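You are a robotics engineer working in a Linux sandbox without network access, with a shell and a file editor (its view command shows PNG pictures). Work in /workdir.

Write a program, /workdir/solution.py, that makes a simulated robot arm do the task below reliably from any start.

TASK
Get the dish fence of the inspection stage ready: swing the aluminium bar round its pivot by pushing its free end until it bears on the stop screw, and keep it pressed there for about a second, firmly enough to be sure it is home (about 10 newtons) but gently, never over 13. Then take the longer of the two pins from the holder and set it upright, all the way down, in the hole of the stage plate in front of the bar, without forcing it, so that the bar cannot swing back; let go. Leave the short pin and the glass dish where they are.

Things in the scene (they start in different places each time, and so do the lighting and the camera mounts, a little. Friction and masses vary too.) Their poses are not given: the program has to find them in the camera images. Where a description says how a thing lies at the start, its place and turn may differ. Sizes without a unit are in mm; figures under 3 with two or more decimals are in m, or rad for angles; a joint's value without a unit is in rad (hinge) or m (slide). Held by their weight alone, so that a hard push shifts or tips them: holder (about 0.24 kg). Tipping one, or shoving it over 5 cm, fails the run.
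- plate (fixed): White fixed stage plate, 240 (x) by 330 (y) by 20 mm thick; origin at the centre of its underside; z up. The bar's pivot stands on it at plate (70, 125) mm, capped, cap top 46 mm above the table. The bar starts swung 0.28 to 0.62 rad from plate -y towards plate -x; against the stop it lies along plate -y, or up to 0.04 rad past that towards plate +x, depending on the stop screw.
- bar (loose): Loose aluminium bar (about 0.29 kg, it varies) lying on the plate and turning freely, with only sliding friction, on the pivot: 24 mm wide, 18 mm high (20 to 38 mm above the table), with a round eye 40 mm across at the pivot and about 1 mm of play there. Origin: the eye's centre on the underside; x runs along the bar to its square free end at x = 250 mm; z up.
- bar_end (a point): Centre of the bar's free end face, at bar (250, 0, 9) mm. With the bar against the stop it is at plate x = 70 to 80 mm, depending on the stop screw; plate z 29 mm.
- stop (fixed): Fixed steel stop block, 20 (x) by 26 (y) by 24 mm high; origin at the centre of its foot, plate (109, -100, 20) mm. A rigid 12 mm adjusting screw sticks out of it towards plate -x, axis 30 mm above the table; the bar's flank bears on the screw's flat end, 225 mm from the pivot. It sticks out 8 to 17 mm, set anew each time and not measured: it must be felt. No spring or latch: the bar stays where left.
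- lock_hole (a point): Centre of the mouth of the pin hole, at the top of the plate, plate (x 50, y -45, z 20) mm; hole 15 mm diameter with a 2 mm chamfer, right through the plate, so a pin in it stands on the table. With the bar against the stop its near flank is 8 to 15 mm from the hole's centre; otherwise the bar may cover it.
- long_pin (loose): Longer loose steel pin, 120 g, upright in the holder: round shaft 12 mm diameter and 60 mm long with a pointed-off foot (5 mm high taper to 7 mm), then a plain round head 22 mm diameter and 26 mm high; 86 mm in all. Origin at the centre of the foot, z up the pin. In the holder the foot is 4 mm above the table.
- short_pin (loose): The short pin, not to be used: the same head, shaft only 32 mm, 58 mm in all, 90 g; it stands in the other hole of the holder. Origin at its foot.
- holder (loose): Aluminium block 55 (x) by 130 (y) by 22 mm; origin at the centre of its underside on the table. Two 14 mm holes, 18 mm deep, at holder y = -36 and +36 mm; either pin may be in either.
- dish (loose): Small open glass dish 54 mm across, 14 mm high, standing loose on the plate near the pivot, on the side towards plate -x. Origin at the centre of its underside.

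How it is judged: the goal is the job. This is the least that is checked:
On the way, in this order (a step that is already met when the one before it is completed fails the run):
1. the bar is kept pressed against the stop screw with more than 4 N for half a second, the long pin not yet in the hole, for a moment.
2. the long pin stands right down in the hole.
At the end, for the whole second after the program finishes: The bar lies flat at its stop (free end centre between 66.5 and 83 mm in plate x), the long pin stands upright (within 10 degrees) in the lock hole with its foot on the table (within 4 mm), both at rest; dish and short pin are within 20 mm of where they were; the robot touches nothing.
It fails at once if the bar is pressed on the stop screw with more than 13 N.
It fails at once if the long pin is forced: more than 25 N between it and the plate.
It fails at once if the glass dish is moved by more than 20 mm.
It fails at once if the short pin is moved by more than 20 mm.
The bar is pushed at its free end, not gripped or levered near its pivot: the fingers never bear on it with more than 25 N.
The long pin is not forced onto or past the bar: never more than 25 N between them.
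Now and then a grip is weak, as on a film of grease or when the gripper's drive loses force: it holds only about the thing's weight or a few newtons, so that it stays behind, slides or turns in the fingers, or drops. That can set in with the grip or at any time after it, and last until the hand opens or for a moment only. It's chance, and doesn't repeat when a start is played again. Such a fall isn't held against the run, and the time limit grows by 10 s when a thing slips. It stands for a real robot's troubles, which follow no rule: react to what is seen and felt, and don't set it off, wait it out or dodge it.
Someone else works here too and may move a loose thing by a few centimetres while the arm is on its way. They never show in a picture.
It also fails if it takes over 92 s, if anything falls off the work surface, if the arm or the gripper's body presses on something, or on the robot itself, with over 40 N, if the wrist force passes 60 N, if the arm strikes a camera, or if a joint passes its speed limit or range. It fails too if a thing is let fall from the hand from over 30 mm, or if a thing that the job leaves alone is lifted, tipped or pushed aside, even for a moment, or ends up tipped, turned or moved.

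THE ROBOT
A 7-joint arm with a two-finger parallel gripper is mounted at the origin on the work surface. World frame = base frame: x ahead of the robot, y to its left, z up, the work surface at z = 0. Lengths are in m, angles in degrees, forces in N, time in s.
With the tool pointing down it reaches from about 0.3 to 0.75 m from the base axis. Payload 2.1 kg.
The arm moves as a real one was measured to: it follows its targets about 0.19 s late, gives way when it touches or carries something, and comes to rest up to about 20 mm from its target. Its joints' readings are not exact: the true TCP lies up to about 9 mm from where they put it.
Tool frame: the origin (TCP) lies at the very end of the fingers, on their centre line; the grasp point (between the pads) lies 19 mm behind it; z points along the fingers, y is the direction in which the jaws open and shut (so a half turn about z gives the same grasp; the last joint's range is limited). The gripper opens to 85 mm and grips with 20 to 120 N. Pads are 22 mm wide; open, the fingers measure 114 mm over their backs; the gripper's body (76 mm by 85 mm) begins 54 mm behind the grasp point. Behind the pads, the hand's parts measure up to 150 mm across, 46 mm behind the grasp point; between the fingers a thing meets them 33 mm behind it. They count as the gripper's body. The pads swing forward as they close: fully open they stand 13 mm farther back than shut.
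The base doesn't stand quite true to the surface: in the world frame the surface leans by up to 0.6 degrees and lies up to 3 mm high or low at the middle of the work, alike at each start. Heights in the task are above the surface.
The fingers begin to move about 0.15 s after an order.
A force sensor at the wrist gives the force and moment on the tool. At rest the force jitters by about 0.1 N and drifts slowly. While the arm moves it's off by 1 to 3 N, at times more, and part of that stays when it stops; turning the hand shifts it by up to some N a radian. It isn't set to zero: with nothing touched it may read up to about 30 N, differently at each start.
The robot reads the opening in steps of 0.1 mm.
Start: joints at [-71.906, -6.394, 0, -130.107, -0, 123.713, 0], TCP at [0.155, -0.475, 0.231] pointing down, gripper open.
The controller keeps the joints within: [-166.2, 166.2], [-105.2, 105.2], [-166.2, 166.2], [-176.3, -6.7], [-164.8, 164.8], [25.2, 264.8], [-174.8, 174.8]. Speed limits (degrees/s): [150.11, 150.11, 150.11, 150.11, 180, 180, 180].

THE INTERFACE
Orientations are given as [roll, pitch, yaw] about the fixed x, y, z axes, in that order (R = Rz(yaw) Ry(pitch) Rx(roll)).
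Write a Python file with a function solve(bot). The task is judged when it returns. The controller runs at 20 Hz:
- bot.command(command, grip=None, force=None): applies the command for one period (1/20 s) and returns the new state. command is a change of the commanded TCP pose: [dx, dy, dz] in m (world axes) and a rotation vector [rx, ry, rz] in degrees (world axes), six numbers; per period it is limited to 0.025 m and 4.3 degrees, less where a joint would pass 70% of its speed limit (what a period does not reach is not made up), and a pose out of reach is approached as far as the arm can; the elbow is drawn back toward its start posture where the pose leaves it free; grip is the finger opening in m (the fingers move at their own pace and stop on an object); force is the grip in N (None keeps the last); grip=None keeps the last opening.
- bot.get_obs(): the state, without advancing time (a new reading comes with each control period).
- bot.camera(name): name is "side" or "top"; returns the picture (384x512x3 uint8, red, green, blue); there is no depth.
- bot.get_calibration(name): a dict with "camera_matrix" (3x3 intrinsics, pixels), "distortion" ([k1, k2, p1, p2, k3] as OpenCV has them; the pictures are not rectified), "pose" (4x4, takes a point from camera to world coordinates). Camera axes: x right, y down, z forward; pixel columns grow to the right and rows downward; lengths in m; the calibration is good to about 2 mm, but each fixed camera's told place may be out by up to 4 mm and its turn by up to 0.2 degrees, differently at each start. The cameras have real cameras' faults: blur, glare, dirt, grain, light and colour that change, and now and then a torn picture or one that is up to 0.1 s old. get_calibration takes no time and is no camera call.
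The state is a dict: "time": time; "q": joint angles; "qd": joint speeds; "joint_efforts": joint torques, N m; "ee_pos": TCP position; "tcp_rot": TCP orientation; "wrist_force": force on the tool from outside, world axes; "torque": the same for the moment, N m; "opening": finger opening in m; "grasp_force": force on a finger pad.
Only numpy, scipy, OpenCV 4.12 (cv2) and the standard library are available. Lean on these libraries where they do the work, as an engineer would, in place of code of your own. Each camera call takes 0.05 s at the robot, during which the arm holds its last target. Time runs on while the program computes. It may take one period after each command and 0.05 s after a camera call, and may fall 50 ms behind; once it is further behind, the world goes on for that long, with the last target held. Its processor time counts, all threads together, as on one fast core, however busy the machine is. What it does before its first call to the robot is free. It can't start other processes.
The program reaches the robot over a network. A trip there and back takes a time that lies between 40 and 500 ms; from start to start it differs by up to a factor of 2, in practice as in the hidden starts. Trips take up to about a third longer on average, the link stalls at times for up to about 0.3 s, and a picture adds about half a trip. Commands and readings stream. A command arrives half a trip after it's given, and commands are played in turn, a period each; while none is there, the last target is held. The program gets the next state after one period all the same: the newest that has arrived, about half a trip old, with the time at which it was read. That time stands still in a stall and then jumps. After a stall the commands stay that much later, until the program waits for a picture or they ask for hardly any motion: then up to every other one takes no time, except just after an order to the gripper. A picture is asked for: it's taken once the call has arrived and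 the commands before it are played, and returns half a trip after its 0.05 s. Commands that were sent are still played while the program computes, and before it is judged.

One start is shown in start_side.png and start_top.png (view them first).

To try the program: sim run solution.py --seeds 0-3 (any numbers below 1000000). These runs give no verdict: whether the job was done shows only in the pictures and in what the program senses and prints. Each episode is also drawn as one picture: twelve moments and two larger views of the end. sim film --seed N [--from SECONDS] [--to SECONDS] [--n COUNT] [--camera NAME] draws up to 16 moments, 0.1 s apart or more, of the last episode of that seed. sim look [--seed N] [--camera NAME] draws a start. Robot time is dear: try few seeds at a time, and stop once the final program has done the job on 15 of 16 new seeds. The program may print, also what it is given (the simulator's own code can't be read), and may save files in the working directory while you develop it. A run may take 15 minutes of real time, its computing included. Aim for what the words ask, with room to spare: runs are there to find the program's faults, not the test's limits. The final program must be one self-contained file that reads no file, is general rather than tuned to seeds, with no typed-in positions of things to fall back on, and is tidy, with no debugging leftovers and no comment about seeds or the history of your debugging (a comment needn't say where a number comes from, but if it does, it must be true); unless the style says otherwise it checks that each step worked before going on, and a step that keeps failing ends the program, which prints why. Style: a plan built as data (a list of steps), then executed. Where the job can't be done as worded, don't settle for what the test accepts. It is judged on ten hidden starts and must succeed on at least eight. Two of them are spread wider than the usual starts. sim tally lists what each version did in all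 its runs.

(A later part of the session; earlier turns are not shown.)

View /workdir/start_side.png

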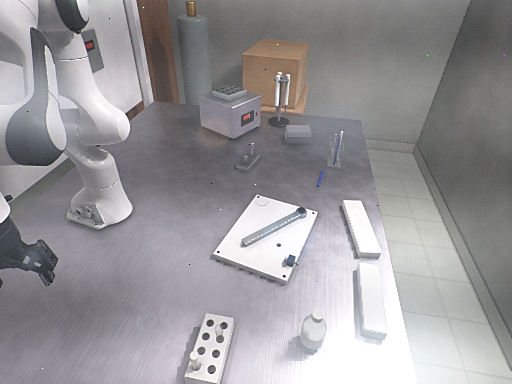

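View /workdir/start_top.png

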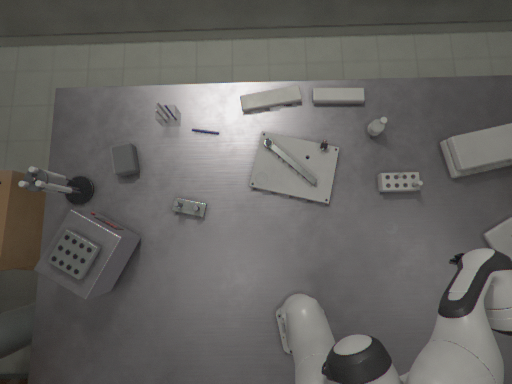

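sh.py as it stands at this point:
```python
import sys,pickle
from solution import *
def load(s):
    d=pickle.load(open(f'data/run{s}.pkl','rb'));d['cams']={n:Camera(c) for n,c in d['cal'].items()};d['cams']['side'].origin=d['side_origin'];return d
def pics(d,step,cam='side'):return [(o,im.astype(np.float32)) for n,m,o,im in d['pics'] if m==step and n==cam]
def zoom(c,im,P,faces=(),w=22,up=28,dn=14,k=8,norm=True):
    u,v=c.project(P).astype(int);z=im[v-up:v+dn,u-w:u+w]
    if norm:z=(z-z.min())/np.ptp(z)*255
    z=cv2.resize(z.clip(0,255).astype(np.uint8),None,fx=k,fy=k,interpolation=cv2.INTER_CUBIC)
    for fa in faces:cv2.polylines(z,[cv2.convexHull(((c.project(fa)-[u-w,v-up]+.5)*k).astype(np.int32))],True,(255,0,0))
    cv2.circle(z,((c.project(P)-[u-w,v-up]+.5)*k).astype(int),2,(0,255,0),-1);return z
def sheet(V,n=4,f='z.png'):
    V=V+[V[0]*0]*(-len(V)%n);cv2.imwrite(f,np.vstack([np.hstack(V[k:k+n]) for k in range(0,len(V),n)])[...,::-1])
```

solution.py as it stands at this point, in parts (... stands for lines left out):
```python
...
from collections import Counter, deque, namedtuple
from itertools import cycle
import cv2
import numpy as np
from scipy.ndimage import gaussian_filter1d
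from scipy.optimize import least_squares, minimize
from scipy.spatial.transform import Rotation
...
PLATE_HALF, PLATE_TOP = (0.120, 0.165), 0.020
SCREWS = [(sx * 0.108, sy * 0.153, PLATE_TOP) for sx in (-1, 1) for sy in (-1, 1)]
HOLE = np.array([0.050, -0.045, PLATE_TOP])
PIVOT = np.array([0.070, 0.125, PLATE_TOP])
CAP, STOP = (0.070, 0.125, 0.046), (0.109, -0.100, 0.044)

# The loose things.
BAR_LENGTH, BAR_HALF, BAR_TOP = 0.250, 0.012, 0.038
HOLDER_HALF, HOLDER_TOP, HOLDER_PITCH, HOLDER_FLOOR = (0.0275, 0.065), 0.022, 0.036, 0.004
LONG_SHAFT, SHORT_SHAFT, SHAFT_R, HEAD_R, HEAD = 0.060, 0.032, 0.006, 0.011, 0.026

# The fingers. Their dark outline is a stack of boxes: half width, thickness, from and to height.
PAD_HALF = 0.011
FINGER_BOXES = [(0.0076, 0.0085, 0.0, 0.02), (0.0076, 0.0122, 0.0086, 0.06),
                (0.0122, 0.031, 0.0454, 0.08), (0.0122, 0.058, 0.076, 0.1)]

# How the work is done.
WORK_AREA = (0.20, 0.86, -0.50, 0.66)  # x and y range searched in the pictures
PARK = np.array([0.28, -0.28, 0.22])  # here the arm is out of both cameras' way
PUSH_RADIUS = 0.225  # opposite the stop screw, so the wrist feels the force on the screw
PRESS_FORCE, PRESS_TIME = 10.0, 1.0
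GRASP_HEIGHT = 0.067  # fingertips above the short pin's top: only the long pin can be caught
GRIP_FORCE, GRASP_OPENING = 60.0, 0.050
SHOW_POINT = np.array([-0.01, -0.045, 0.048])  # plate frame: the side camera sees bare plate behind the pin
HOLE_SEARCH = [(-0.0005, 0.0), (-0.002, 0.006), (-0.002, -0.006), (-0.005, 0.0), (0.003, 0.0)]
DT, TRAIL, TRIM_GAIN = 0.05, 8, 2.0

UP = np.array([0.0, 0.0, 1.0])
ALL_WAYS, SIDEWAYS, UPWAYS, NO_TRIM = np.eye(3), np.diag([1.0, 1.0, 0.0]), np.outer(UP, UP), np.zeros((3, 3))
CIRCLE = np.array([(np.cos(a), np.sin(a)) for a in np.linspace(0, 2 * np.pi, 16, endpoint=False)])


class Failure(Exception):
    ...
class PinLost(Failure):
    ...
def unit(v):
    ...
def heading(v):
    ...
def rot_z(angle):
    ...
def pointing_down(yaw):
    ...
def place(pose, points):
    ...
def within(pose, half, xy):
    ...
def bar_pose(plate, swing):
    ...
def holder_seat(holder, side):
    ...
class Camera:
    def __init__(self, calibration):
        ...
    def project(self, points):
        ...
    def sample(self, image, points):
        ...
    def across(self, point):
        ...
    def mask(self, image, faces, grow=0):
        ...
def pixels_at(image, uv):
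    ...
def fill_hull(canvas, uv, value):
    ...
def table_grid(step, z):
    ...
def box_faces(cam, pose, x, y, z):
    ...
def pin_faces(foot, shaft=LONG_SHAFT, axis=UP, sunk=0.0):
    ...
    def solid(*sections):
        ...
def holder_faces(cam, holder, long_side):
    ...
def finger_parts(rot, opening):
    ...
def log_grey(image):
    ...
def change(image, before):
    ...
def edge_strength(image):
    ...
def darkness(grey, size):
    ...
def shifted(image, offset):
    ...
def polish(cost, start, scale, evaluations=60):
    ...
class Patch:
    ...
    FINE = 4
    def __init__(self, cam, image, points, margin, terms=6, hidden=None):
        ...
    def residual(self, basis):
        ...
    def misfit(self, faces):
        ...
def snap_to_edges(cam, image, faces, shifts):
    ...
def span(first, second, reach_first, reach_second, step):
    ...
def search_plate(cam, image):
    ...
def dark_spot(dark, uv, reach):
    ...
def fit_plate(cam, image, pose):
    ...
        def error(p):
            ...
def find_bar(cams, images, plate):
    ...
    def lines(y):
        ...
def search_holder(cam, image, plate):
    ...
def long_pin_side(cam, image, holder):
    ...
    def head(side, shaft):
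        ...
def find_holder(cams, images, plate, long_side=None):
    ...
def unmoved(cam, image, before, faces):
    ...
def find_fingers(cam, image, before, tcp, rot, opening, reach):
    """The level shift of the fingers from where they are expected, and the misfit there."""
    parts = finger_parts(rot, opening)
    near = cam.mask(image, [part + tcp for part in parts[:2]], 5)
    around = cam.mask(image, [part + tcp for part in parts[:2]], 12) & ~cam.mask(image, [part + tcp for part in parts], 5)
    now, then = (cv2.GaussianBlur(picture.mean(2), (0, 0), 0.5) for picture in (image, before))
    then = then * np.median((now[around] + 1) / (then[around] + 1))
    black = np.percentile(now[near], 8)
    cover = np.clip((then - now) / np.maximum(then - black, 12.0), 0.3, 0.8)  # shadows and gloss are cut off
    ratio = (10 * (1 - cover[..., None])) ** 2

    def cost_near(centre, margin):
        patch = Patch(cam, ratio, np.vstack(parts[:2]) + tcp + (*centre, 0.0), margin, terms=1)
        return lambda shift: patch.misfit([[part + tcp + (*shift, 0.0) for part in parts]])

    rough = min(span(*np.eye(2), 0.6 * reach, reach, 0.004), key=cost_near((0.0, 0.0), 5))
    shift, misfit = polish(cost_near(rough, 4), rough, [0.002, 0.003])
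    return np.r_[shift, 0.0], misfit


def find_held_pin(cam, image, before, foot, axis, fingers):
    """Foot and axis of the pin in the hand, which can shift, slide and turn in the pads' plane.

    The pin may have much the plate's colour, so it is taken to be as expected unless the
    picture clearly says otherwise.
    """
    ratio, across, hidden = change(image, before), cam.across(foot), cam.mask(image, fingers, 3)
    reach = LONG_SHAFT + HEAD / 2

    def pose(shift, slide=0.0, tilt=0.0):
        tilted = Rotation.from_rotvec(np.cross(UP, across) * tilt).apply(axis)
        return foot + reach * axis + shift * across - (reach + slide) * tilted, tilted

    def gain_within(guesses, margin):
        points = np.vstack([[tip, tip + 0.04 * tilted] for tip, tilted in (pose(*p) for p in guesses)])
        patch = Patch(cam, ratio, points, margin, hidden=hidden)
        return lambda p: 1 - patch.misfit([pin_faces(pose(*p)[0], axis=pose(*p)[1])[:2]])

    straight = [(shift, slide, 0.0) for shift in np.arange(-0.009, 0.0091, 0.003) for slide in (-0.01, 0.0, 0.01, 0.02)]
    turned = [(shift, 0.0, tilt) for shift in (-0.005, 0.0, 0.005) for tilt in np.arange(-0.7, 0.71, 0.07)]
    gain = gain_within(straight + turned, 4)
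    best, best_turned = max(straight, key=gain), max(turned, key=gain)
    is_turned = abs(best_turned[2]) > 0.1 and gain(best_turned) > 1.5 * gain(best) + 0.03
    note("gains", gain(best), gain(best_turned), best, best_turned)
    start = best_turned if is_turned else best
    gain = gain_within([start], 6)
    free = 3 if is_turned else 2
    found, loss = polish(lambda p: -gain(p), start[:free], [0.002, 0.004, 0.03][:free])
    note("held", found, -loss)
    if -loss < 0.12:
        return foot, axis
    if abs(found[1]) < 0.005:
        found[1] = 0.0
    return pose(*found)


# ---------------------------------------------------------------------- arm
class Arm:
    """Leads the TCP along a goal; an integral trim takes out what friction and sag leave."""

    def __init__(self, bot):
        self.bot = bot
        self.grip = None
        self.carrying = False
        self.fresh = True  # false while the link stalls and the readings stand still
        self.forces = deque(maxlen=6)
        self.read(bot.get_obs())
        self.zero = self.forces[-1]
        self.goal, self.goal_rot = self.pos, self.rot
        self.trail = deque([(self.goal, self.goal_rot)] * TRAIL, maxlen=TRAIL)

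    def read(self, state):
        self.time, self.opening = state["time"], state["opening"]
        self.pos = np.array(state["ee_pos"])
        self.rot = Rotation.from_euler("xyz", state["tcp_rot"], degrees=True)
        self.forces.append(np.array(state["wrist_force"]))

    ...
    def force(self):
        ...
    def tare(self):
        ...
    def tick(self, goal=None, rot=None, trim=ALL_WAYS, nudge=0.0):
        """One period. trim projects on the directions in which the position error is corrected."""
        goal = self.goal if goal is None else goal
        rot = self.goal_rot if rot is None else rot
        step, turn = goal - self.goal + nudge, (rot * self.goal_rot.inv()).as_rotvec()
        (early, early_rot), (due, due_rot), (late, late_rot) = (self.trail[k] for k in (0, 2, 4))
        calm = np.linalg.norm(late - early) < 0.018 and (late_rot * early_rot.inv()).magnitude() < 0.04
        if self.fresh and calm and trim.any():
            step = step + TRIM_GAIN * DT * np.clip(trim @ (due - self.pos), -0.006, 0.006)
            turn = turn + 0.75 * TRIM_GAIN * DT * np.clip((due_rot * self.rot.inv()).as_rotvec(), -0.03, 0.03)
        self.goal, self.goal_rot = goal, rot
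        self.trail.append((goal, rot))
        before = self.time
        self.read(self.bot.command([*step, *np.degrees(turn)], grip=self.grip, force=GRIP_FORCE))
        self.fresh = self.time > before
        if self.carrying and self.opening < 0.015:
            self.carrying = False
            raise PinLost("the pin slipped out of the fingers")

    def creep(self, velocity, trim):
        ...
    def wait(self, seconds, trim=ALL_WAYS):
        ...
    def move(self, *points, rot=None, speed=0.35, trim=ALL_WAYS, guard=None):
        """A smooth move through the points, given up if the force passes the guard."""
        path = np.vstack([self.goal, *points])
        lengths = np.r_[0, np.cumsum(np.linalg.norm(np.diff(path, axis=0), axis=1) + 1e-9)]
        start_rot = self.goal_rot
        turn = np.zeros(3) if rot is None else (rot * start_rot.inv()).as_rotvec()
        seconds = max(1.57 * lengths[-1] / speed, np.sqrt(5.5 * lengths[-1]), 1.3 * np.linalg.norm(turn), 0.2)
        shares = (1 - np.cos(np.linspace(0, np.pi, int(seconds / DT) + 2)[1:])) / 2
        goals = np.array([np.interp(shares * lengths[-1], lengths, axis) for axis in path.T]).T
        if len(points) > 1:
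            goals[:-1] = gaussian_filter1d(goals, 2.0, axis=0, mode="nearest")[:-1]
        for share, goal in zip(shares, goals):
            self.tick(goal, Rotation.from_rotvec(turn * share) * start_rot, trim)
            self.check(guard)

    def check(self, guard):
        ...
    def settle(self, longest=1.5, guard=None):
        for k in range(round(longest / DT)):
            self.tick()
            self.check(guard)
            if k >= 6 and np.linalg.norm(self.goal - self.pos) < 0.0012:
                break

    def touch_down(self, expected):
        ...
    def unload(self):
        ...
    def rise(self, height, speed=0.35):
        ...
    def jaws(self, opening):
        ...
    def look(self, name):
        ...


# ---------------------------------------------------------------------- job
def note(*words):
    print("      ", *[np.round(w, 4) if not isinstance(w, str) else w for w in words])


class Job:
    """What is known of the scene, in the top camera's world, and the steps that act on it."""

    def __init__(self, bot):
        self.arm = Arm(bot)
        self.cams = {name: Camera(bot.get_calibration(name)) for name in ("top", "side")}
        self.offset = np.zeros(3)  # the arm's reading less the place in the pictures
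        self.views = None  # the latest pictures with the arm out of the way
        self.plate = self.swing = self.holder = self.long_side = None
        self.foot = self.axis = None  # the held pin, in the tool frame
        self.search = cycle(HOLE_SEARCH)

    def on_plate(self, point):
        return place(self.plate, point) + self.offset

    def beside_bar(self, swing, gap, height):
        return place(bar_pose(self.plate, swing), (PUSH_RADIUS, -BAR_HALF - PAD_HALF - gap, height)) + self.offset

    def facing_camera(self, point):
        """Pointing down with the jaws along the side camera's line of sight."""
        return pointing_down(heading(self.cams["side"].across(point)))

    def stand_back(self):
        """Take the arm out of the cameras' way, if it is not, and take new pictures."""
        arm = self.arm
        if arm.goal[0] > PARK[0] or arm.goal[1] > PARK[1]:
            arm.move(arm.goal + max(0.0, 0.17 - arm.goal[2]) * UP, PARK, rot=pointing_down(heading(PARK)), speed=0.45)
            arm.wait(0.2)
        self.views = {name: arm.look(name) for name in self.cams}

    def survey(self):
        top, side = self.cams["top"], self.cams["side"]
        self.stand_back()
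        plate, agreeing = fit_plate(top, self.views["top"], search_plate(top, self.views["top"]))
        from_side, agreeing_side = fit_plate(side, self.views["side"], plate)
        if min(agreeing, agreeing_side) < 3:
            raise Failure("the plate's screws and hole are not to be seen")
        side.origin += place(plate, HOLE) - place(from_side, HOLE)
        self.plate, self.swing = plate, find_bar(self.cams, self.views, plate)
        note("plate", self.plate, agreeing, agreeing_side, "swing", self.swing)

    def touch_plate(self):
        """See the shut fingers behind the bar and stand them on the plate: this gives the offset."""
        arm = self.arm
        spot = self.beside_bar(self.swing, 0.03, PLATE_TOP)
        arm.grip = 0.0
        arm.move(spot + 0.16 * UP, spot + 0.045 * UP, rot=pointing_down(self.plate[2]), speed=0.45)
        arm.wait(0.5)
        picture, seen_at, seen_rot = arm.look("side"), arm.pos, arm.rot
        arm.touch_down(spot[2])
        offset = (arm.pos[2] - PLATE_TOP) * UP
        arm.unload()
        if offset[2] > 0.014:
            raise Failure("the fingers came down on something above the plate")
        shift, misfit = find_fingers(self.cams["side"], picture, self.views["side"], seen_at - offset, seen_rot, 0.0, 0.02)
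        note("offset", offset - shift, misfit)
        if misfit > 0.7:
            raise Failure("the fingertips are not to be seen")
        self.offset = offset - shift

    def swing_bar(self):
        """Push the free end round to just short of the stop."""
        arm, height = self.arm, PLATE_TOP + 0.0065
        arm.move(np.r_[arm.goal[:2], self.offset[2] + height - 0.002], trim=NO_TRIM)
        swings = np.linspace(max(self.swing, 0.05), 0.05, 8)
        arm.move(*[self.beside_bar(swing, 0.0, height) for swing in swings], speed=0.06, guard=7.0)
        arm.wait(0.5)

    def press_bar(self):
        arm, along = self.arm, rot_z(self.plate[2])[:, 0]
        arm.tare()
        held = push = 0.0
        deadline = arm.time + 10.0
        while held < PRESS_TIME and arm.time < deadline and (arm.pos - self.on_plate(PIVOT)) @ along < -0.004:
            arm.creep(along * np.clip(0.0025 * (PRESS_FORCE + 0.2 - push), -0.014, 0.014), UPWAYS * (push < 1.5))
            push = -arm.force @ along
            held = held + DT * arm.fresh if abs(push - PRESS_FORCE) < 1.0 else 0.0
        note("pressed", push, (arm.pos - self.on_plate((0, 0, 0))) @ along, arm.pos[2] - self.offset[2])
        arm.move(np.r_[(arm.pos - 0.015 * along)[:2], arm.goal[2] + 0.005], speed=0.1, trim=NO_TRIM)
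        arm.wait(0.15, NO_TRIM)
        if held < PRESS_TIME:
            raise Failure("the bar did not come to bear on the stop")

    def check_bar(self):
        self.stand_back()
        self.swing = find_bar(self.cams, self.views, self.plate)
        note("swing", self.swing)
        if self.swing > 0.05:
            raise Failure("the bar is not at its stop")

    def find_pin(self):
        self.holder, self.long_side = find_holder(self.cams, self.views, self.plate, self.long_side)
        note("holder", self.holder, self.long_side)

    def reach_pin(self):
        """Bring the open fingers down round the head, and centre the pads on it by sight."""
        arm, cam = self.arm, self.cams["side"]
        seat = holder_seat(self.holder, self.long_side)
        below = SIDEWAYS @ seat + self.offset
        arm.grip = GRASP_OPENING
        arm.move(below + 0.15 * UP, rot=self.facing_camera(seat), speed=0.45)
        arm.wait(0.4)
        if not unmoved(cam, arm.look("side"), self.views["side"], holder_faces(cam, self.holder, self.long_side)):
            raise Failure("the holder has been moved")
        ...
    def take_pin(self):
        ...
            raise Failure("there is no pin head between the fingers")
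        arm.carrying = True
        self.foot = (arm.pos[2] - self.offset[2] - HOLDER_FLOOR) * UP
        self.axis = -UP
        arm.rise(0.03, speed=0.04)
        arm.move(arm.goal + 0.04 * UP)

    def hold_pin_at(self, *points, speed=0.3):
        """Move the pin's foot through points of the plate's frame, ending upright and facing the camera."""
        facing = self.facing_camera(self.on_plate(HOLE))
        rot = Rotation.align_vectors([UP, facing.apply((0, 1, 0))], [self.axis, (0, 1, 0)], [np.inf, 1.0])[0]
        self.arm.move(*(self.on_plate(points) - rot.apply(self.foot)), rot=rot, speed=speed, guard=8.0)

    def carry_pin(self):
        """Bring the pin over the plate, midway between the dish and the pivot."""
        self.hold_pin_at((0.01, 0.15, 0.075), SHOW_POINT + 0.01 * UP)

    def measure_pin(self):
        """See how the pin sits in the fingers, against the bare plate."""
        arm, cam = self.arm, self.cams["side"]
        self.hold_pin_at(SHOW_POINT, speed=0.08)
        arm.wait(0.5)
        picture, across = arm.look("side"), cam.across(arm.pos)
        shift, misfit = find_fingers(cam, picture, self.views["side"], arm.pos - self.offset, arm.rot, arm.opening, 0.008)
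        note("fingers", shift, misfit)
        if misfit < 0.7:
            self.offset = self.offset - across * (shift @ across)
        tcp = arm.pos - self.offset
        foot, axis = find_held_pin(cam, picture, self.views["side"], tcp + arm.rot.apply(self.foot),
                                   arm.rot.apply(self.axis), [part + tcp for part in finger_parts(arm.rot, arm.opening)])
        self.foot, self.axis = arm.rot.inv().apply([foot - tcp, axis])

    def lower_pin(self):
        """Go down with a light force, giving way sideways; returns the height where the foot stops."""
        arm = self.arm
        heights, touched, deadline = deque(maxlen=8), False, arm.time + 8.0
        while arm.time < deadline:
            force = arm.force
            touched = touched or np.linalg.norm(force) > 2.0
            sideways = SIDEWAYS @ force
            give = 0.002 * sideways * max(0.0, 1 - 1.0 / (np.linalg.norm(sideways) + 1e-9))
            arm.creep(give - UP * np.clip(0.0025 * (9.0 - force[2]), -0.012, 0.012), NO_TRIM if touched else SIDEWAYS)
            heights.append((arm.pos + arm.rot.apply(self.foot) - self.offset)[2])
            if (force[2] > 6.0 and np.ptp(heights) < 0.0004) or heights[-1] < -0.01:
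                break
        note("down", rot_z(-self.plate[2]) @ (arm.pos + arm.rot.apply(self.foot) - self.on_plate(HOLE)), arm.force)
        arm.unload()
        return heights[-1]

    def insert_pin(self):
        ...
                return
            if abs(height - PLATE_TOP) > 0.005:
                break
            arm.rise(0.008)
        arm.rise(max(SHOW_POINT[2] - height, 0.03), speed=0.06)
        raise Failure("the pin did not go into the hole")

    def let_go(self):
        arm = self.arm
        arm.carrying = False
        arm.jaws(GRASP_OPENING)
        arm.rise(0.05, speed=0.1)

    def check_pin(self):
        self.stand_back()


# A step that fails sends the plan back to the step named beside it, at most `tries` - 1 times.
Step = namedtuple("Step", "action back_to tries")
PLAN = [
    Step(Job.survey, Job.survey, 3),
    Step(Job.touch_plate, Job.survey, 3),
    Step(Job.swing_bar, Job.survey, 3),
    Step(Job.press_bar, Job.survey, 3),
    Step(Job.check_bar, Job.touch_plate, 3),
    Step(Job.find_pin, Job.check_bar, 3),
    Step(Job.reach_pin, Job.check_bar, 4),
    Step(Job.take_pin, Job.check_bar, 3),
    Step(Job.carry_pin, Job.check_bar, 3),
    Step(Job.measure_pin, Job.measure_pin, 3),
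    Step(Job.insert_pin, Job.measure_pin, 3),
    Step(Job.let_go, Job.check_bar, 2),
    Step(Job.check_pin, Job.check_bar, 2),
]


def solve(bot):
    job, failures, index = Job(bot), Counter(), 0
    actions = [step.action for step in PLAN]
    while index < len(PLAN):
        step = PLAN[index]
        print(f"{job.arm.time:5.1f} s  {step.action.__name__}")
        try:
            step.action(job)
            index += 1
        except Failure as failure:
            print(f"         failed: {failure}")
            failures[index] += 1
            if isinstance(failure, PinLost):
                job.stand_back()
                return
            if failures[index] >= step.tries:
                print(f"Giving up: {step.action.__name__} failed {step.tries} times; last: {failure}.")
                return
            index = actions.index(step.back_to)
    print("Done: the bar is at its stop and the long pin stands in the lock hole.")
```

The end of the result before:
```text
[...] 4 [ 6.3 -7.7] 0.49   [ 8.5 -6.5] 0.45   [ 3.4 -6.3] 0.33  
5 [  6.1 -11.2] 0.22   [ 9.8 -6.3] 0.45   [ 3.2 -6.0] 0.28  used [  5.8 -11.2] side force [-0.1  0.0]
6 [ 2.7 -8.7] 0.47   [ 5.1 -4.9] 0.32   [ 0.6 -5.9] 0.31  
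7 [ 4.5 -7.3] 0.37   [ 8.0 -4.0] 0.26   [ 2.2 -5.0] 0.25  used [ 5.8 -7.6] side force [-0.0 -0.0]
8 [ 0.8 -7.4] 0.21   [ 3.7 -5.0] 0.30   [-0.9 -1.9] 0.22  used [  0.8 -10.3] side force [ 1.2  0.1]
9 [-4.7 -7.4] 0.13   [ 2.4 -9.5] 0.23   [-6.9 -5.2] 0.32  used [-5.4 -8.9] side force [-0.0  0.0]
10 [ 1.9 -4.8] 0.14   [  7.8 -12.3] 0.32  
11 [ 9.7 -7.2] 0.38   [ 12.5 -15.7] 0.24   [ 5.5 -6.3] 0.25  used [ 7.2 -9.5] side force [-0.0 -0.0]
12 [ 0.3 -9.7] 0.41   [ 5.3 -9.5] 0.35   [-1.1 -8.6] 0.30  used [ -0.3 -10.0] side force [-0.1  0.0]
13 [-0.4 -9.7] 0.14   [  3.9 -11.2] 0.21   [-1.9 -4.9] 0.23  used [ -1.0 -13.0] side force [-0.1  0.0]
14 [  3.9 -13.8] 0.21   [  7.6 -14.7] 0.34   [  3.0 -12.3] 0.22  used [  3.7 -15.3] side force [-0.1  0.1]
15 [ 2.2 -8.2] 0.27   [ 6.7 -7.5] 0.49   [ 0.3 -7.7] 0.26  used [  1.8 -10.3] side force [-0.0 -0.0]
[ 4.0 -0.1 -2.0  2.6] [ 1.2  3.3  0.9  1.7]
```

```bash
cd /workdir; python3 - <<'E'
s=open('solution.py').read()
s=s.replace("(0.0076, 0.0085, 0.0, 0.02)","(0.0076, 0.0072, 0.0, 0.02)")
s=s.replace("    ratio = (10 * (1 - cover[..., None])) ** 2\n","    silhouette = (10 * (1 - cover)) ** 2\n").replace("Patch(cam, ratio, np.vstack(parts[:2])","Patch(cam, silhouette, np.vstack(parts[:2])")
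new='''def novelty(image, before):
    """How clearly each pixel differs from the earlier picture, from 0 to 1."""
    difference = cv2.GaussianBlur(np.sqrt(image) - np.sqrt(before), (0, 0), 0.7)
    coarse = cv2.medianBlur(np.clip(128 + 20 * difference, 0, 255).astype(np.uint8), 25)
    size = np.linalg.norm(difference - (coarse.astype(np.float32) - 128) / 20, axis=2)
    return size ** 2 / (size ** 2 + max(4 * np.median(size), 0.3) ** 2)


def change_misfit(cams, images, before, points):
    """A cost for the faces of something new near the points, over both cameras."""
    patches = [Patch(cam, change(images[name], before[name]), points, 4, terms=3) for name, cam in cams.items()]
    return lambda faces: np.mean([patch.misfit(faces) for patch in patches])


def find_standing_pin(cams, images, before, hole):
    """Centre of the head of a pin standing in or by the hole, and how clearly it shows."""
    maps = {name: novelty(images[name], before[name]) for name in cams}
    steps = np.arange(-0.03, 0.0301, 0.002)
    heads = hole + np.stack(np.meshgrid(steps, steps, np.arange(0.045, 0.081, 0.002)), -1).reshape(len(steps), -1, 3)
    clarity = np.prod([cam.sample(cv2.GaussianBlur(maps[name], (0, 0), 1.8), heads) for name, cam in cams.items()], 0)
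    rough = heads.reshape(-1, 3)[clarity.argmax()]

    def faces(head):
        axis = unit(head - hole)
        return pin_faces(head - HEAD_CENTRE * axis, axis=axis, sunk=max(0.005, HEAD_CENTRE - np.linalg.norm(head - hole)))

    cost = change_misfit(cams, images, before, np.vstack(faces(rough)))
    starts = (rough, SIDEWAYS @ hole + HEAD_CENTRE * UP)
    fits = [polish(lambda head: cost(faces(head)), start, [0.003] * 3) for start in starts]
    note("standing", np.sqrt(clarity.max()), rough - hole, *[np.r_[f[0] - hole, f[1]] for f in fits])
    return min(fits, key=lambda fit: fit[1])[0], np.sqrt(clarity.max())


def lying_pin(pose, floor):
    """Foot and axis of a pin lying with the centre of its head at pose (x, y, direction of the head)."""
    axis = rot_z(pose[2]) @ (np.cos(LYING_SLOPE), 0.0, np.sin(LYING_SLOPE))
    return np.array([pose[0], pose[1], floor + LYING_HEIGHT]) - HEAD_CENTRE * axis, axis


def find_lying_pin(cams, images, before, plate, holder, long_side, lost_at):
    """Pose of a pin lying near where it was lost, the height it lies on, and how clearly it shows."""
    step = 0.003
    grid = table_grid(step, 0.009)
    floors = PLATE_TOP * within(plate, PLATE_HALF, grid[..., :2])
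    grid[..., 2] += floors
    allowed = (np.linalg.norm(grid - lost_at, axis=-1) < 0.35) & (np.linalg.norm(grid, axis=-1) > 0.25)
    maps = [cam.sample(novelty(images[name], before[name]) * ~cam.mask(images[name], holder_faces(cam, holder, long_side), 2),
                       grid) for name, cam in cams.items()]
    found = []
    for yaw in np.radians(np.arange(0, 360, 10)):
        kernel = np.zeros((53, 53), np.float32)
        foot, axis = lying_pin((0.0, 0.0, yaw), 0.0)
        for face in pin_faces(foot, axis=axis):
            fill_hull(kernel, 26 + face[:, 1::-1] / step, 1.0)
        score = np.prod([cv2.filter2D(m, -1, kernel / kernel.sum()) for m in maps], 0) * allowed
        at = np.unravel_index(score.argmax(), score.shape)
        found.append((score[at], *grid[at][:2], yaw, floors[at]))
    score, *rough, floor = max(found)

    def faces(pose):
        foot, axis = lying_pin(pose, floor)
        return pin_faces(foot, axis=axis)[:2]

    reversed_pose = np.r_[place(rough, (HEAD / 2 - HEAD_CENTRE, 0.0, 0.0))[:2], rough[2] + np.pi]
    cost = change_misfit(cams, images, before, np.vstack(faces(rough) + faces(reversed_pose)))
    fits = [polish(lambda pose: cost(faces(pose)), start, [0.004, 0.004, 0.08], 80) for start in (rough, reversed_pose)]
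    note("lying", np.sqrt(score), rough, *[np.r_[f[0], f[1]] for f in fits])
    return min(fits, key=lambda fit: fit[1])[0], floor, np.sqrt(score)


'''
s=s.replace("# ---------------------------------------------------------------------- arm",new+"# ---------------------------------------------------------------------- arm")
s=s.replace("    reach = LONG_SHAFT + HEAD / 2\n\n","\n").replace("foot + reach * axis + shift * across - (reach + slide)","foot + HEAD_CENTRE * axis + shift * across - (HEAD_CENTRE + slide)")
s=s.replace("0.006, 0.011, 0.026\n","0.006, 0.011, 0.026\nHEAD_CENTRE = LONG_SHAFT + HEAD / 2  # from the long pin's foot\nLYING_SLOPE, LYING_HEIGHT = 0.09, 0.012  # a lying pin's axis, and its head's centre above the floor\n")

s=s.replace('''        self.time, self.opening = state["time"], state["opening"]''','''        self.time, self.opening, self.squeeze = state["time"], state["opening"], state["grasp_force"]''')
s=s.replace('''            self.carrying = False
            raise PinLost''','''            self.carrying, self.lost_at = False, self.pos
            raise PinLost''').replace("        self.carrying = False\n        self.fresh","        self.carrying, self.lost_at = False, None\n        self.fresh")
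s=s.replace("            self.check(guard)\n\n    def check(","            self.check(guard and guard + 5.0 * np.linalg.norm(turn))  # turning shifts the sensor's zero\n\n    def check(")

a=s.index("class Job:")
s=s[:a]+'''class Job:
    """What is known of the scene, in the top camera's world, and the steps that act on it."""

    def __init__(self, bot):
        self.arm = Arm(bot)
        self.cams = {name: Camera(bot.get_calibration(name)) for name in ("top", "side")}
        self.offset = np.zeros(3)  # the arm's reading less the place in the pictures
        self.views = None  # the latest pictures with the arm out of the way
        self.bare = None  # such pictures with the pin still in the holder
        self.plate = self.swing = self.holder = self.long_side = None
        self.pin = STANDING
        self.seat = self.surroundings = None  # a standing pin's foot, and the faces to know it by
        self.lying = self.floor = None  # a lying pin's pose, and the height it lies on
        self.foot = self.axis = None  # a held pin, in the tool frame
        self.search = cycle(HOLE_SEARCH)

    def on_plate(self, point):
        return place(self.plate, point) + self.offset

    def beside_bar(self, swing, gap, height):
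        return place(bar_pose(self.plate, swing), (PUSH_RADIUS, -BAR_HALF - PAD_HALF - gap, height)) + self.offset

    def facing_camera(self, point):
        """Pointing down with the jaws along the side camera's line of sight."""
        return pointing_down(heading(self.cams["side"].across(point)))

    def stand_back(self):
        """Take the arm out of the cameras' way, unless it is, and take new pictures."""
        arm = self.arm
        if (arm.goal[:2] > PARK[:2] + 0.01).any():
            clear = arm.goal + max(0.0, 0.17 - arm.goal[2]) * UP
            turned = (pointing_down(heading(clear)) * arm.goal_rot.inv()).magnitude()
            if turned > 1.5:
                arm.move(clear)
                arm.move(clear, rot=pointing_down(heading(clear)))
            arm.move(clear, PARK, rot=pointing_down(heading(PARK)), speed=0.45)
            arm.wait(0.2)
        self.views = {name: arm.look(name) for name in self.cams}

    def see_fingers(self, reach):
        """How far the side camera shows the fingers from where they should be; None if unclear."""
        arm = self.arm
        arm.wait(0.5)
        picture = arm.look("side")
        shift, misfit = find_fingers(self.cams["side"], picture, self.views["side"], arm.pos - self.offset,
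                                     arm.rot, arm.opening, reach)
        note("fingers", shift, misfit)
        return picture, shift if misfit < 0.6 else None

    def grasp(self, foot, axis):
        """Shut the fingers on the head of the pin that has this foot and axis."""
        arm = self.arm
        for _ in range(2):
            arm.jaws(0.0)
            note("grasp", arm.opening, arm.squeeze, arm.force, arm.pos - arm.goal)
            on_head = abs(arm.opening - 2 * HEAD_R) < 0.005
            if on_head and arm.squeeze > GRIP_FORCE / 2:
                arm.carrying = True
                self.foot, self.axis = arm.rot.inv().apply([foot + self.offset - arm.pos, axis])
                return
            arm.jaws(GRASP_OPENING)
            if not on_head:
                break
        raise Failure("the fingers do not grip the pin's head")

    # The steps for the bar.
    def survey(self):
        top, side = self.cams["top"], self.cams["side"]
        self.stand_back()
        plate, agreeing = fit_plate(top, self.views["top"], search_plate(top, self.views["top"]))
        from_side, agreeing_side = fit_plate(side, self.views["side"], plate)
        if min(agreeing, agreeing_side) < 3:
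            raise Failure("the plate's screws and hole are not to be seen")
        side.origin += place(plate, HOLE) - place(from_side, HOLE)
        self.plate, self.swing = plate, find_bar(self.cams, self.views, plate)
        note("plate", self.plate, agreeing, agreeing_side, "swing", self.swing)

    def touch_plate(self):
        """See the shut fingers behind the bar and stand them on the plate: this gives the offset."""
        arm, cam = self.arm, self.cams["side"]
        spot = self.beside_bar(self.swing, 0.03, PLATE_TOP)
        arm.grip = 0.0
        arm.move(spot + 0.16 * UP, spot + 0.05 * UP, rot=self.facing_camera(spot), speed=0.45)
        seen_at, (_, shift) = spot, self.see_fingers(0.024)
        if shift is None:
            raise Failure("the fingertips are not to be seen")
        sight = arm.pos - self.offset + shift - cam.origin
        arm.move(spot + 0.035 * UP, rot=pointing_down(self.plate[2]))
        arm.wait(0.3)
        arm.touch_down(spot[2])
        higher = arm.pos[2] - spot[2]
        arm.unload()
        if higher > 0.014:
            raise Failure("the fingers came down on something above the plate")
        self.offset = self.offset - shift + higher * sight / sight[2]
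        note("offset", self.offset)

'''+s[s.index("    def swing_bar"):s.index("    def find_pin")]+'''    # The steps that get the pin into the hand.
    def find_pin(self):
        """Find the long pin: in the holder, or wherever it went once it has left the hand."""
        hole = place(self.plate, HOLE)
        if self.arm.lost_at is not None:
            head, standing = find_standing_pin(self.cams, self.views, self.bare, hole)
            self.lying, self.floor, lying = find_lying_pin(self.cams, self.views, self.bare, self.plate, self.holder,
                                                           self.long_side, self.arm.lost_at)
            if standing > max(0.4, lying - 0.1):
                self.seat = head - HEAD_CENTRE * UP
                self.surroundings = pin_faces(self.seat)
                self.pin = IN_HOLE if np.linalg.norm(head[:2] - hole[:2]) < 0.009 and self.seat[2] < 0.011 else STANDING
                return
            if lying > 0.4:
                self.pin = LYING
                return
        else:
            self.bare = self.views
        self.holder, self.long_side = find_holder(self.cams, self.views, self.plate, self.long_side)
        self.seat, self.pin = holder_seat(self.holder, self.long_side), STANDING
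        self.surroundings = holder_faces(self.cams["side"], self.holder, self.long_side)
        note("holder", self.holder, self.long_side)

    def reach_pin(self):
        """Bring the open fingers down round the head, and centre the pads on it by sight."""
        arm, cam = self.arm, self.cams["side"]
        target = self.seat + self.offset + GRASP_HEIGHT * UP
        arm.grip = GRASP_OPENING
        arm.move(target + 0.085 * UP, rot=self.facing_camera(target), speed=0.45)
        arm.wait(0.3)
        arm.tare()
        arm.move(target + 0.036 * UP, speed=0.08, guard=6.0)
        picture, shift = self.see_fingers(0.012)
        if not unmoved(cam, picture, self.views["side"], self.surroundings):
            raise Failure("the pin has been moved")
        if shift is not None:
            target -= cam.across(target) * np.clip(shift @ cam.across(target), -0.006, 0.006)
        arm.move(target, speed=0.03, guard=6.0)
        arm.settle(guard=6.0)

    def take_pin(self):
        arm = self.arm
        self.grasp(np.r_[(arm.pos - self.offset)[:2], self.seat[2]], UP)
        self.pin = HELD
        arm.rise(0.03, speed=0.04)
        arm.move(arm.goal + 0.04 * UP)

    def pick_up_pin(self):
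        """Take a lying pin by its head, from straight above."""
        arm = self.arm
        target = np.r_[self.lying[:2], self.floor + 0.005] + self.offset
        twist = (self.lying[2] - heading(target) + np.pi) % (2 * np.pi) - np.pi
        yaw = heading(target) + np.clip(twist, -WRIST_TURN, WRIST_TURN)
        arm.grip = GRASP_OPENING
        arm.move(target + 0.12 * UP, rot=pointing_down(heading(target) + np.clip(twist, -1.5, 1.5)), speed=0.45)
        arm.move(target + 0.09 * UP, rot=pointing_down(yaw))
        arm.move(target + 0.035 * UP, speed=0.1)
        arm.settle(0.8)
        arm.tare()
        arm.move(target, speed=0.03, guard=6.0)
        arm.settle(0.8, guard=6.0)
        self.grasp(*lying_pin((*(arm.pos - self.offset)[:2], yaw), self.floor))
        self.pin = HELD_FLAT
        arm.rise(0.09 - self.floor)

    def regrip_pin(self):
        """Lay the pin on the plate and take it with the hand aslant, so that it can be stood upright."""
        arm, yaw = self.arm, self.plate[2]
        spot = self.on_plate(REGRIP_POINT)
        arm.move(arm.goal, rot=pointing_down(heading(arm.goal)))
        arm.move(spot + 0.07 * UP, spot + 0.03 * UP, rot=pointing_down(yaw))
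        arm.settle(0.8)
        arm.touch_down(spot[2] + 0.005)
        arm.unload()
        arm.carrying, arm.lost_at = False, arm.pos
        arm.jaws(0.032)
        head = np.r_[arm.pos[:2], spot[2]]
        slant = np.interp(np.linalg.norm(spot), (0.42, 0.58), (0.9, 0.66))  # less where the arm is stretched
        rot = Rotation.from_rotvec(slant * rot_z(yaw)[:, 1]) * pointing_down(yaw)
        target = head + 0.003 * UP - rot.apply((PAD_HALF, 0.0, 0.0))  # the pads' low corner beside the head's centre
        arm.move(arm.goal + 0.007 * UP, trim=NO_TRIM)
        arm.move(target + 0.004 * UP, rot=rot)
        arm.settle()
        arm.move(target)
        arm.settle(1.0)
        self.grasp(*lying_pin((*(head - self.offset)[:2], yaw), PLATE_TOP))
        self.pin = HELD
        arm.rise(0.09)

    # The steps that set the pin in the hole.
'''+s[s.index("    def hold_pin_at"):s.index("    def carry_pin")]+'''    def carry_pin(self):
        """Bring the pin over the plate; from the holder, midway between the dish and the pivot."""
        over_plate = within(self.plate, PLATE_HALF, self.arm.pos[:2])
        self.hold_pin_at(*[] if over_plate else [(0.01, 0.15, 0.075)], SHOW_POINT + 0.01 * UP)
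        self.arm.wait(0.2)
        self.arm.tare()

    def measure_pin(self):
        """See how the pin sits in the fingers, against the bare plate."""
        arm, cam = self.arm, self.cams["side"]
        self.hold_pin_at(SHOW_POINT, speed=0.08)
        picture, shift = self.see_fingers(0.008)
        if shift is not None:
            self.offset = self.offset - cam.across(arm.pos) * (shift @ cam.across(arm.pos))
        tcp = arm.pos - self.offset
        fingers = [part + tcp for part in finger_parts(arm.rot, arm.opening)]
        foot, axis = find_held_pin(cam, picture, self.bare["side"], tcp + arm.rot.apply(self.foot),
                                   arm.rot.apply(self.axis), fingers)
        self.foot, self.axis = arm.rot.inv().apply([foot - tcp, axis])

'''+s[s.index("    def lower_pin"):s.index("    def let_go")]+'''    def let_go(self):
        arm = self.arm
        arm.carrying, arm.lost_at = False, arm.pos
        arm.jaws(GRASP_OPENING)
        if arm.opening < GRASP_OPENING - 0.01:
            raise Failure("the fingers did not open")
        arm.rise(0.05, speed=0.1)

    def check_result(self):
        self.check_bar()
        self.find_pin()
        if self.pin != IN_HOLE:
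            raise Failure("the pin does not stand upright and right down in the hole")


# A step with `pin` set is done only while the pin is in that state. One that fails sends the
# plan back to `back_to`, until it has had its tries; a lost pin sends it back to look again.
Step = namedtuple("Step", "action pin back_to tries")
PLAN = [
    Step(Job.survey, None, Job.survey, 3),
    Step(Job.touch_plate, None, Job.survey, 3),
    Step(Job.swing_bar, None, Job.survey, 3),
    Step(Job.press_bar, None, Job.survey, 3),
    Step(Job.check_bar, None, Job.touch_plate, 3),
    Step(Job.find_pin, None, Job.check_bar, 3),
    Step(Job.reach_pin, STANDING, Job.check_bar, 4),
    Step(Job.take_pin, STANDING, Job.check_bar, 3),
    Step(Job.pick_up_pin, LYING, Job.check_bar, 3),
    Step(Job.regrip_pin, HELD_FLAT, Job.check_bar, 2),
    Step(Job.carry_pin, HELD, Job.carry_pin, 3),
    Step(Job.measure_pin, HELD, Job.carry_pin, 3),
    Step(Job.insert_pin, HELD, Job.measure_pin, 4),
    Step(Job.let_go, HELD, Job.let_go, 2),
    Step(Job.check_result, HELD, Job.reach_pin, 3),
]


def solve(bot):
    job, failures, index = Job(bot), Counter(), 0
    actions = [step.action for step in PLAN]
    while index < len(PLAN):
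        step, index = PLAN[index], index + 1
        if step.pin not in (None, job.pin):
            continue
        name = step.action.__name__
        print(f"{job.arm.time:5.1f} s  {name}")
        try:
            step.action(job)
        except Failure as failure:
            print(f"         failed: {failure}")
            failures[name] += 1
            if failures[name] >= step.tries:
                print(f"Giving up: {name} failed {step.tries} times, the last time because {failure}.")
                return
            index = actions.index(Job.check_bar if isinstance(failure, PinLost) else step.back_to)
    print("Done: the bar is at its stop and the long pin stands in the lock hole.")
'''
s=s.replace('''        seen_at, (_, shift) = spot, self.see_fingers(0.024)''','''        _, shift = self.see_fingers(0.024)''')
s=s.replace("GRASP_HEIGHT = 0.067  # fingertips above the short pin's top: only the long pin can be caught","GRASP_HEIGHT = 0.063  # fingertips above the pin's foot; in the holder that is too high for the short pin")
s=s.replace("DT, TRAIL,","""REGRIP_POINT = (-0.035, -0.06, PLATE_TOP)  # plate frame: room for a lying pin's head
WRIST_TURN = 2.9  # the last joint's range either way, less a margin
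STANDING, LYING, HELD_FLAT, HELD, IN_HOLE = "standing", "lying", "held flat", "held", "in the hole"
DT, TRAIL,""")
open('solution.py','w').write(s)
E
cat > t8.py <<'E'
from sh import *
import time
def med(P):return np.median([p[1] for p in P[-3:]],0).astype(np.float32)
V=[]
for s in map(int,sys.argv[1:]):
    d=load(s);j=d['job'];cams={n:d['cams'][n] for n in('top','side')}
    if not pics(d,'check_pin'):continue
    A={n:med(pics(d,'check_pin',n)) for n in cams};B={n:med(pics(d,'check_bar',n)) for n in cams};h=place(j['plate'],HOLE)
    print(s);t=time.process_time();head,c=find_standing_pin(cams,A,B,h);find_lying_pin(cams,A,B,j['plate'],j['holder'],j['long_side'],h)
    ax=unit(head-h)
    for n in cams:V.append(zoom(cams[n],A[n],h,pin_faces(head-.073*ax,axis=ax)[1:],w=14,up=20,dn=10))
    o,im=pics(d,'reach_pin')[3];unmoved(cams['side'],im,B['side'],holder_faces(cams['side'],j['holder'],j['long_side']))
print(time.process_time()-t)
sheet(V,8)
E
python3 t8.py 2 3 5 6 7 8 9 11 12 13 14 15
```

View /workdir/z.png

```text
2
       standing 0.8892 [-0.004 -0.004  0.045] [ 1.000e-04 -5.700e-03  3.920e-02  6.817e-01] [-0.0007 -0.0008  0.0558  0.6225]
       lying 0.8832 [ 0.557  -0.086   1.3963] [ 0.5579 -0.0853  1.4054  0.6881] [ 0.5457 -0.1413  4.4599  0.7201]
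       match 0.6456 0.6456
3
       standing 0.816 [-0.006  0.     0.045] [6.000e-04 1.500e-03 5.240e-02 8.441e-01] [5.000e-04 1.400e-03 5.260e-02 8.433e-01]
       lying 0.8899 [ 0.581  -0.188   4.1888] [ 0.5845 -0.1891  4.1881  0.8155] [ 0.61   -0.1352  7.3628  0.8064]
       match 0.5092 0.5092
5
       standing 0.9533 [ 0.    -0.018  0.045] [ 0.0012 -0.016   0.0368  0.6113] [-2.000e-04 -3.640e-02  7.670e-02  5.329e-01]
       lying 0.7895 [0.569  0.073  1.7453] [0.5679 0.0816 1.7286 0.6391] [0.5789 0.0353 4.9691 0.6721]
       match 0.8487 0.8487
6
       standing 0.812 [ 0.014 -0.004  0.045] [ 0.0126 -0.0031  0.0464  0.7842] [ 0.0129 -0.0051  0.0355  0.7512]
       lying 0.6169 [ 0.587  -0.14    4.8869] [ 0.5853 -0.1291  4.7773  0.8101] [ 0.5769 -0.084   8.0605  0.8398]
       match 0.3546 0.3546
7
       standing 0.9228 [ 0.002 -0.016  0.047] [-0.0017 -0.0126  0.052   0.6625] [-0.0079 -0.0108  0.0787  0.6925]
       lying 0.8771 [0.644  0.046  0.3491] [0.6448 0.0448 0.2149 0.8434] [0.5883 0.0331 3.3446 0.8448]
       match 0.7418 0.7418
8
       standing 0.8521 [-0.002  0.002  0.057] [ 0.0018 -0.0062  0.0621  0.8609] [-0.0037  0.0016  0.0514  0.8711]
       lying 0.715 [0.587  0.094  1.7453] [0.5912 0.0773 1.8363 0.9431] [0.6003 0.0345 4.8189 0.9382]
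       match 0.4721 0.4721
9
       standing 0.8632 [ 0.002 -0.022  0.065] [ 0.0061 -0.0302  0.0703  0.6417] [6.000e-04 2.000e-04 5.350e-02 6.458e-01]
       lying 0.822 [ 0.533  -0.155   1.7453] [ 0.5305 -0.1537  1.8519  0.7229] [ 0.5405 -0.1912  4.9902  0.7455]
       match 0.9019 0.9019
11
       standing 0.9061 [ 0.004 -0.016  0.057] [ 0.0027 -0.0135  0.0484  0.6968] [ 0.005  -0.0229  0.0591  0.7312]
       lying 0.7078 [ 0.29   -0.137   4.5379] [ 0.2886 -0.1187  4.3127  0.8841] [ 0.3093 -0.0644  7.6579  0.867 ]
       match 0.5408 0.5408
12
       standing 0.9288 [0.002 0.006 0.045] [0.0021 0.0012 0.0529 0.6014] [0.0024 0.0011 0.0525 0.6015]
       lying 0.9125 [ 0.641  -0.056   1.5708] [ 0.6401 -0.0631  1.6076  0.6122] [ 0.641  -0.112   4.7127  0.6749]
       match 0.4308 0.4308
13
       standing 0.8242 [-0.006 -0.03   0.051] [-0.0011 -0.0362  0.0514  0.803 ] [ 0.00e+00 -2.00e-04  6.10e-02  8.35e-01]
       lying 0.6979 [0.644  0.064  1.5708] [0.6431 0.073  1.5679 0.774 ] [0.6433 0.0197 4.6927 0.799 ]
       match 0.6788 0.6788
14
       standing 0.8998 [-0.002 -0.012  0.045] [ 4.000e-04 -1.310e-02  5.130e-02  7.954e-01] [-0.0107 -0.0019  0.0635  0.865 ]
       lying 0.6638 [ 5.9600e-01 -2.0000e-03  5.9341e+00] [5.9360e-01 1.8000e-03 5.9698e+00 8.8500e-01] [0.5313 0.0202 9.1344 0.8794]
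       match 0.5608 0.5608
15
       standing 0.9175 [ 0.002 -0.016  0.047] [ 2.000e-04 -1.330e-02  4.990e-02  7.546e-01] [ 0.0009 -0.0053  0.0629  0.8102]
       lying 0.7332 [ 0.503  -0.056   2.0944] [ 0.5099 -0.0617  2.2655  0.8048] [ 0.5334 -0.1027  5.1659  0.8504]
       match 0.9083 0.9083
0.5662913160000009
```

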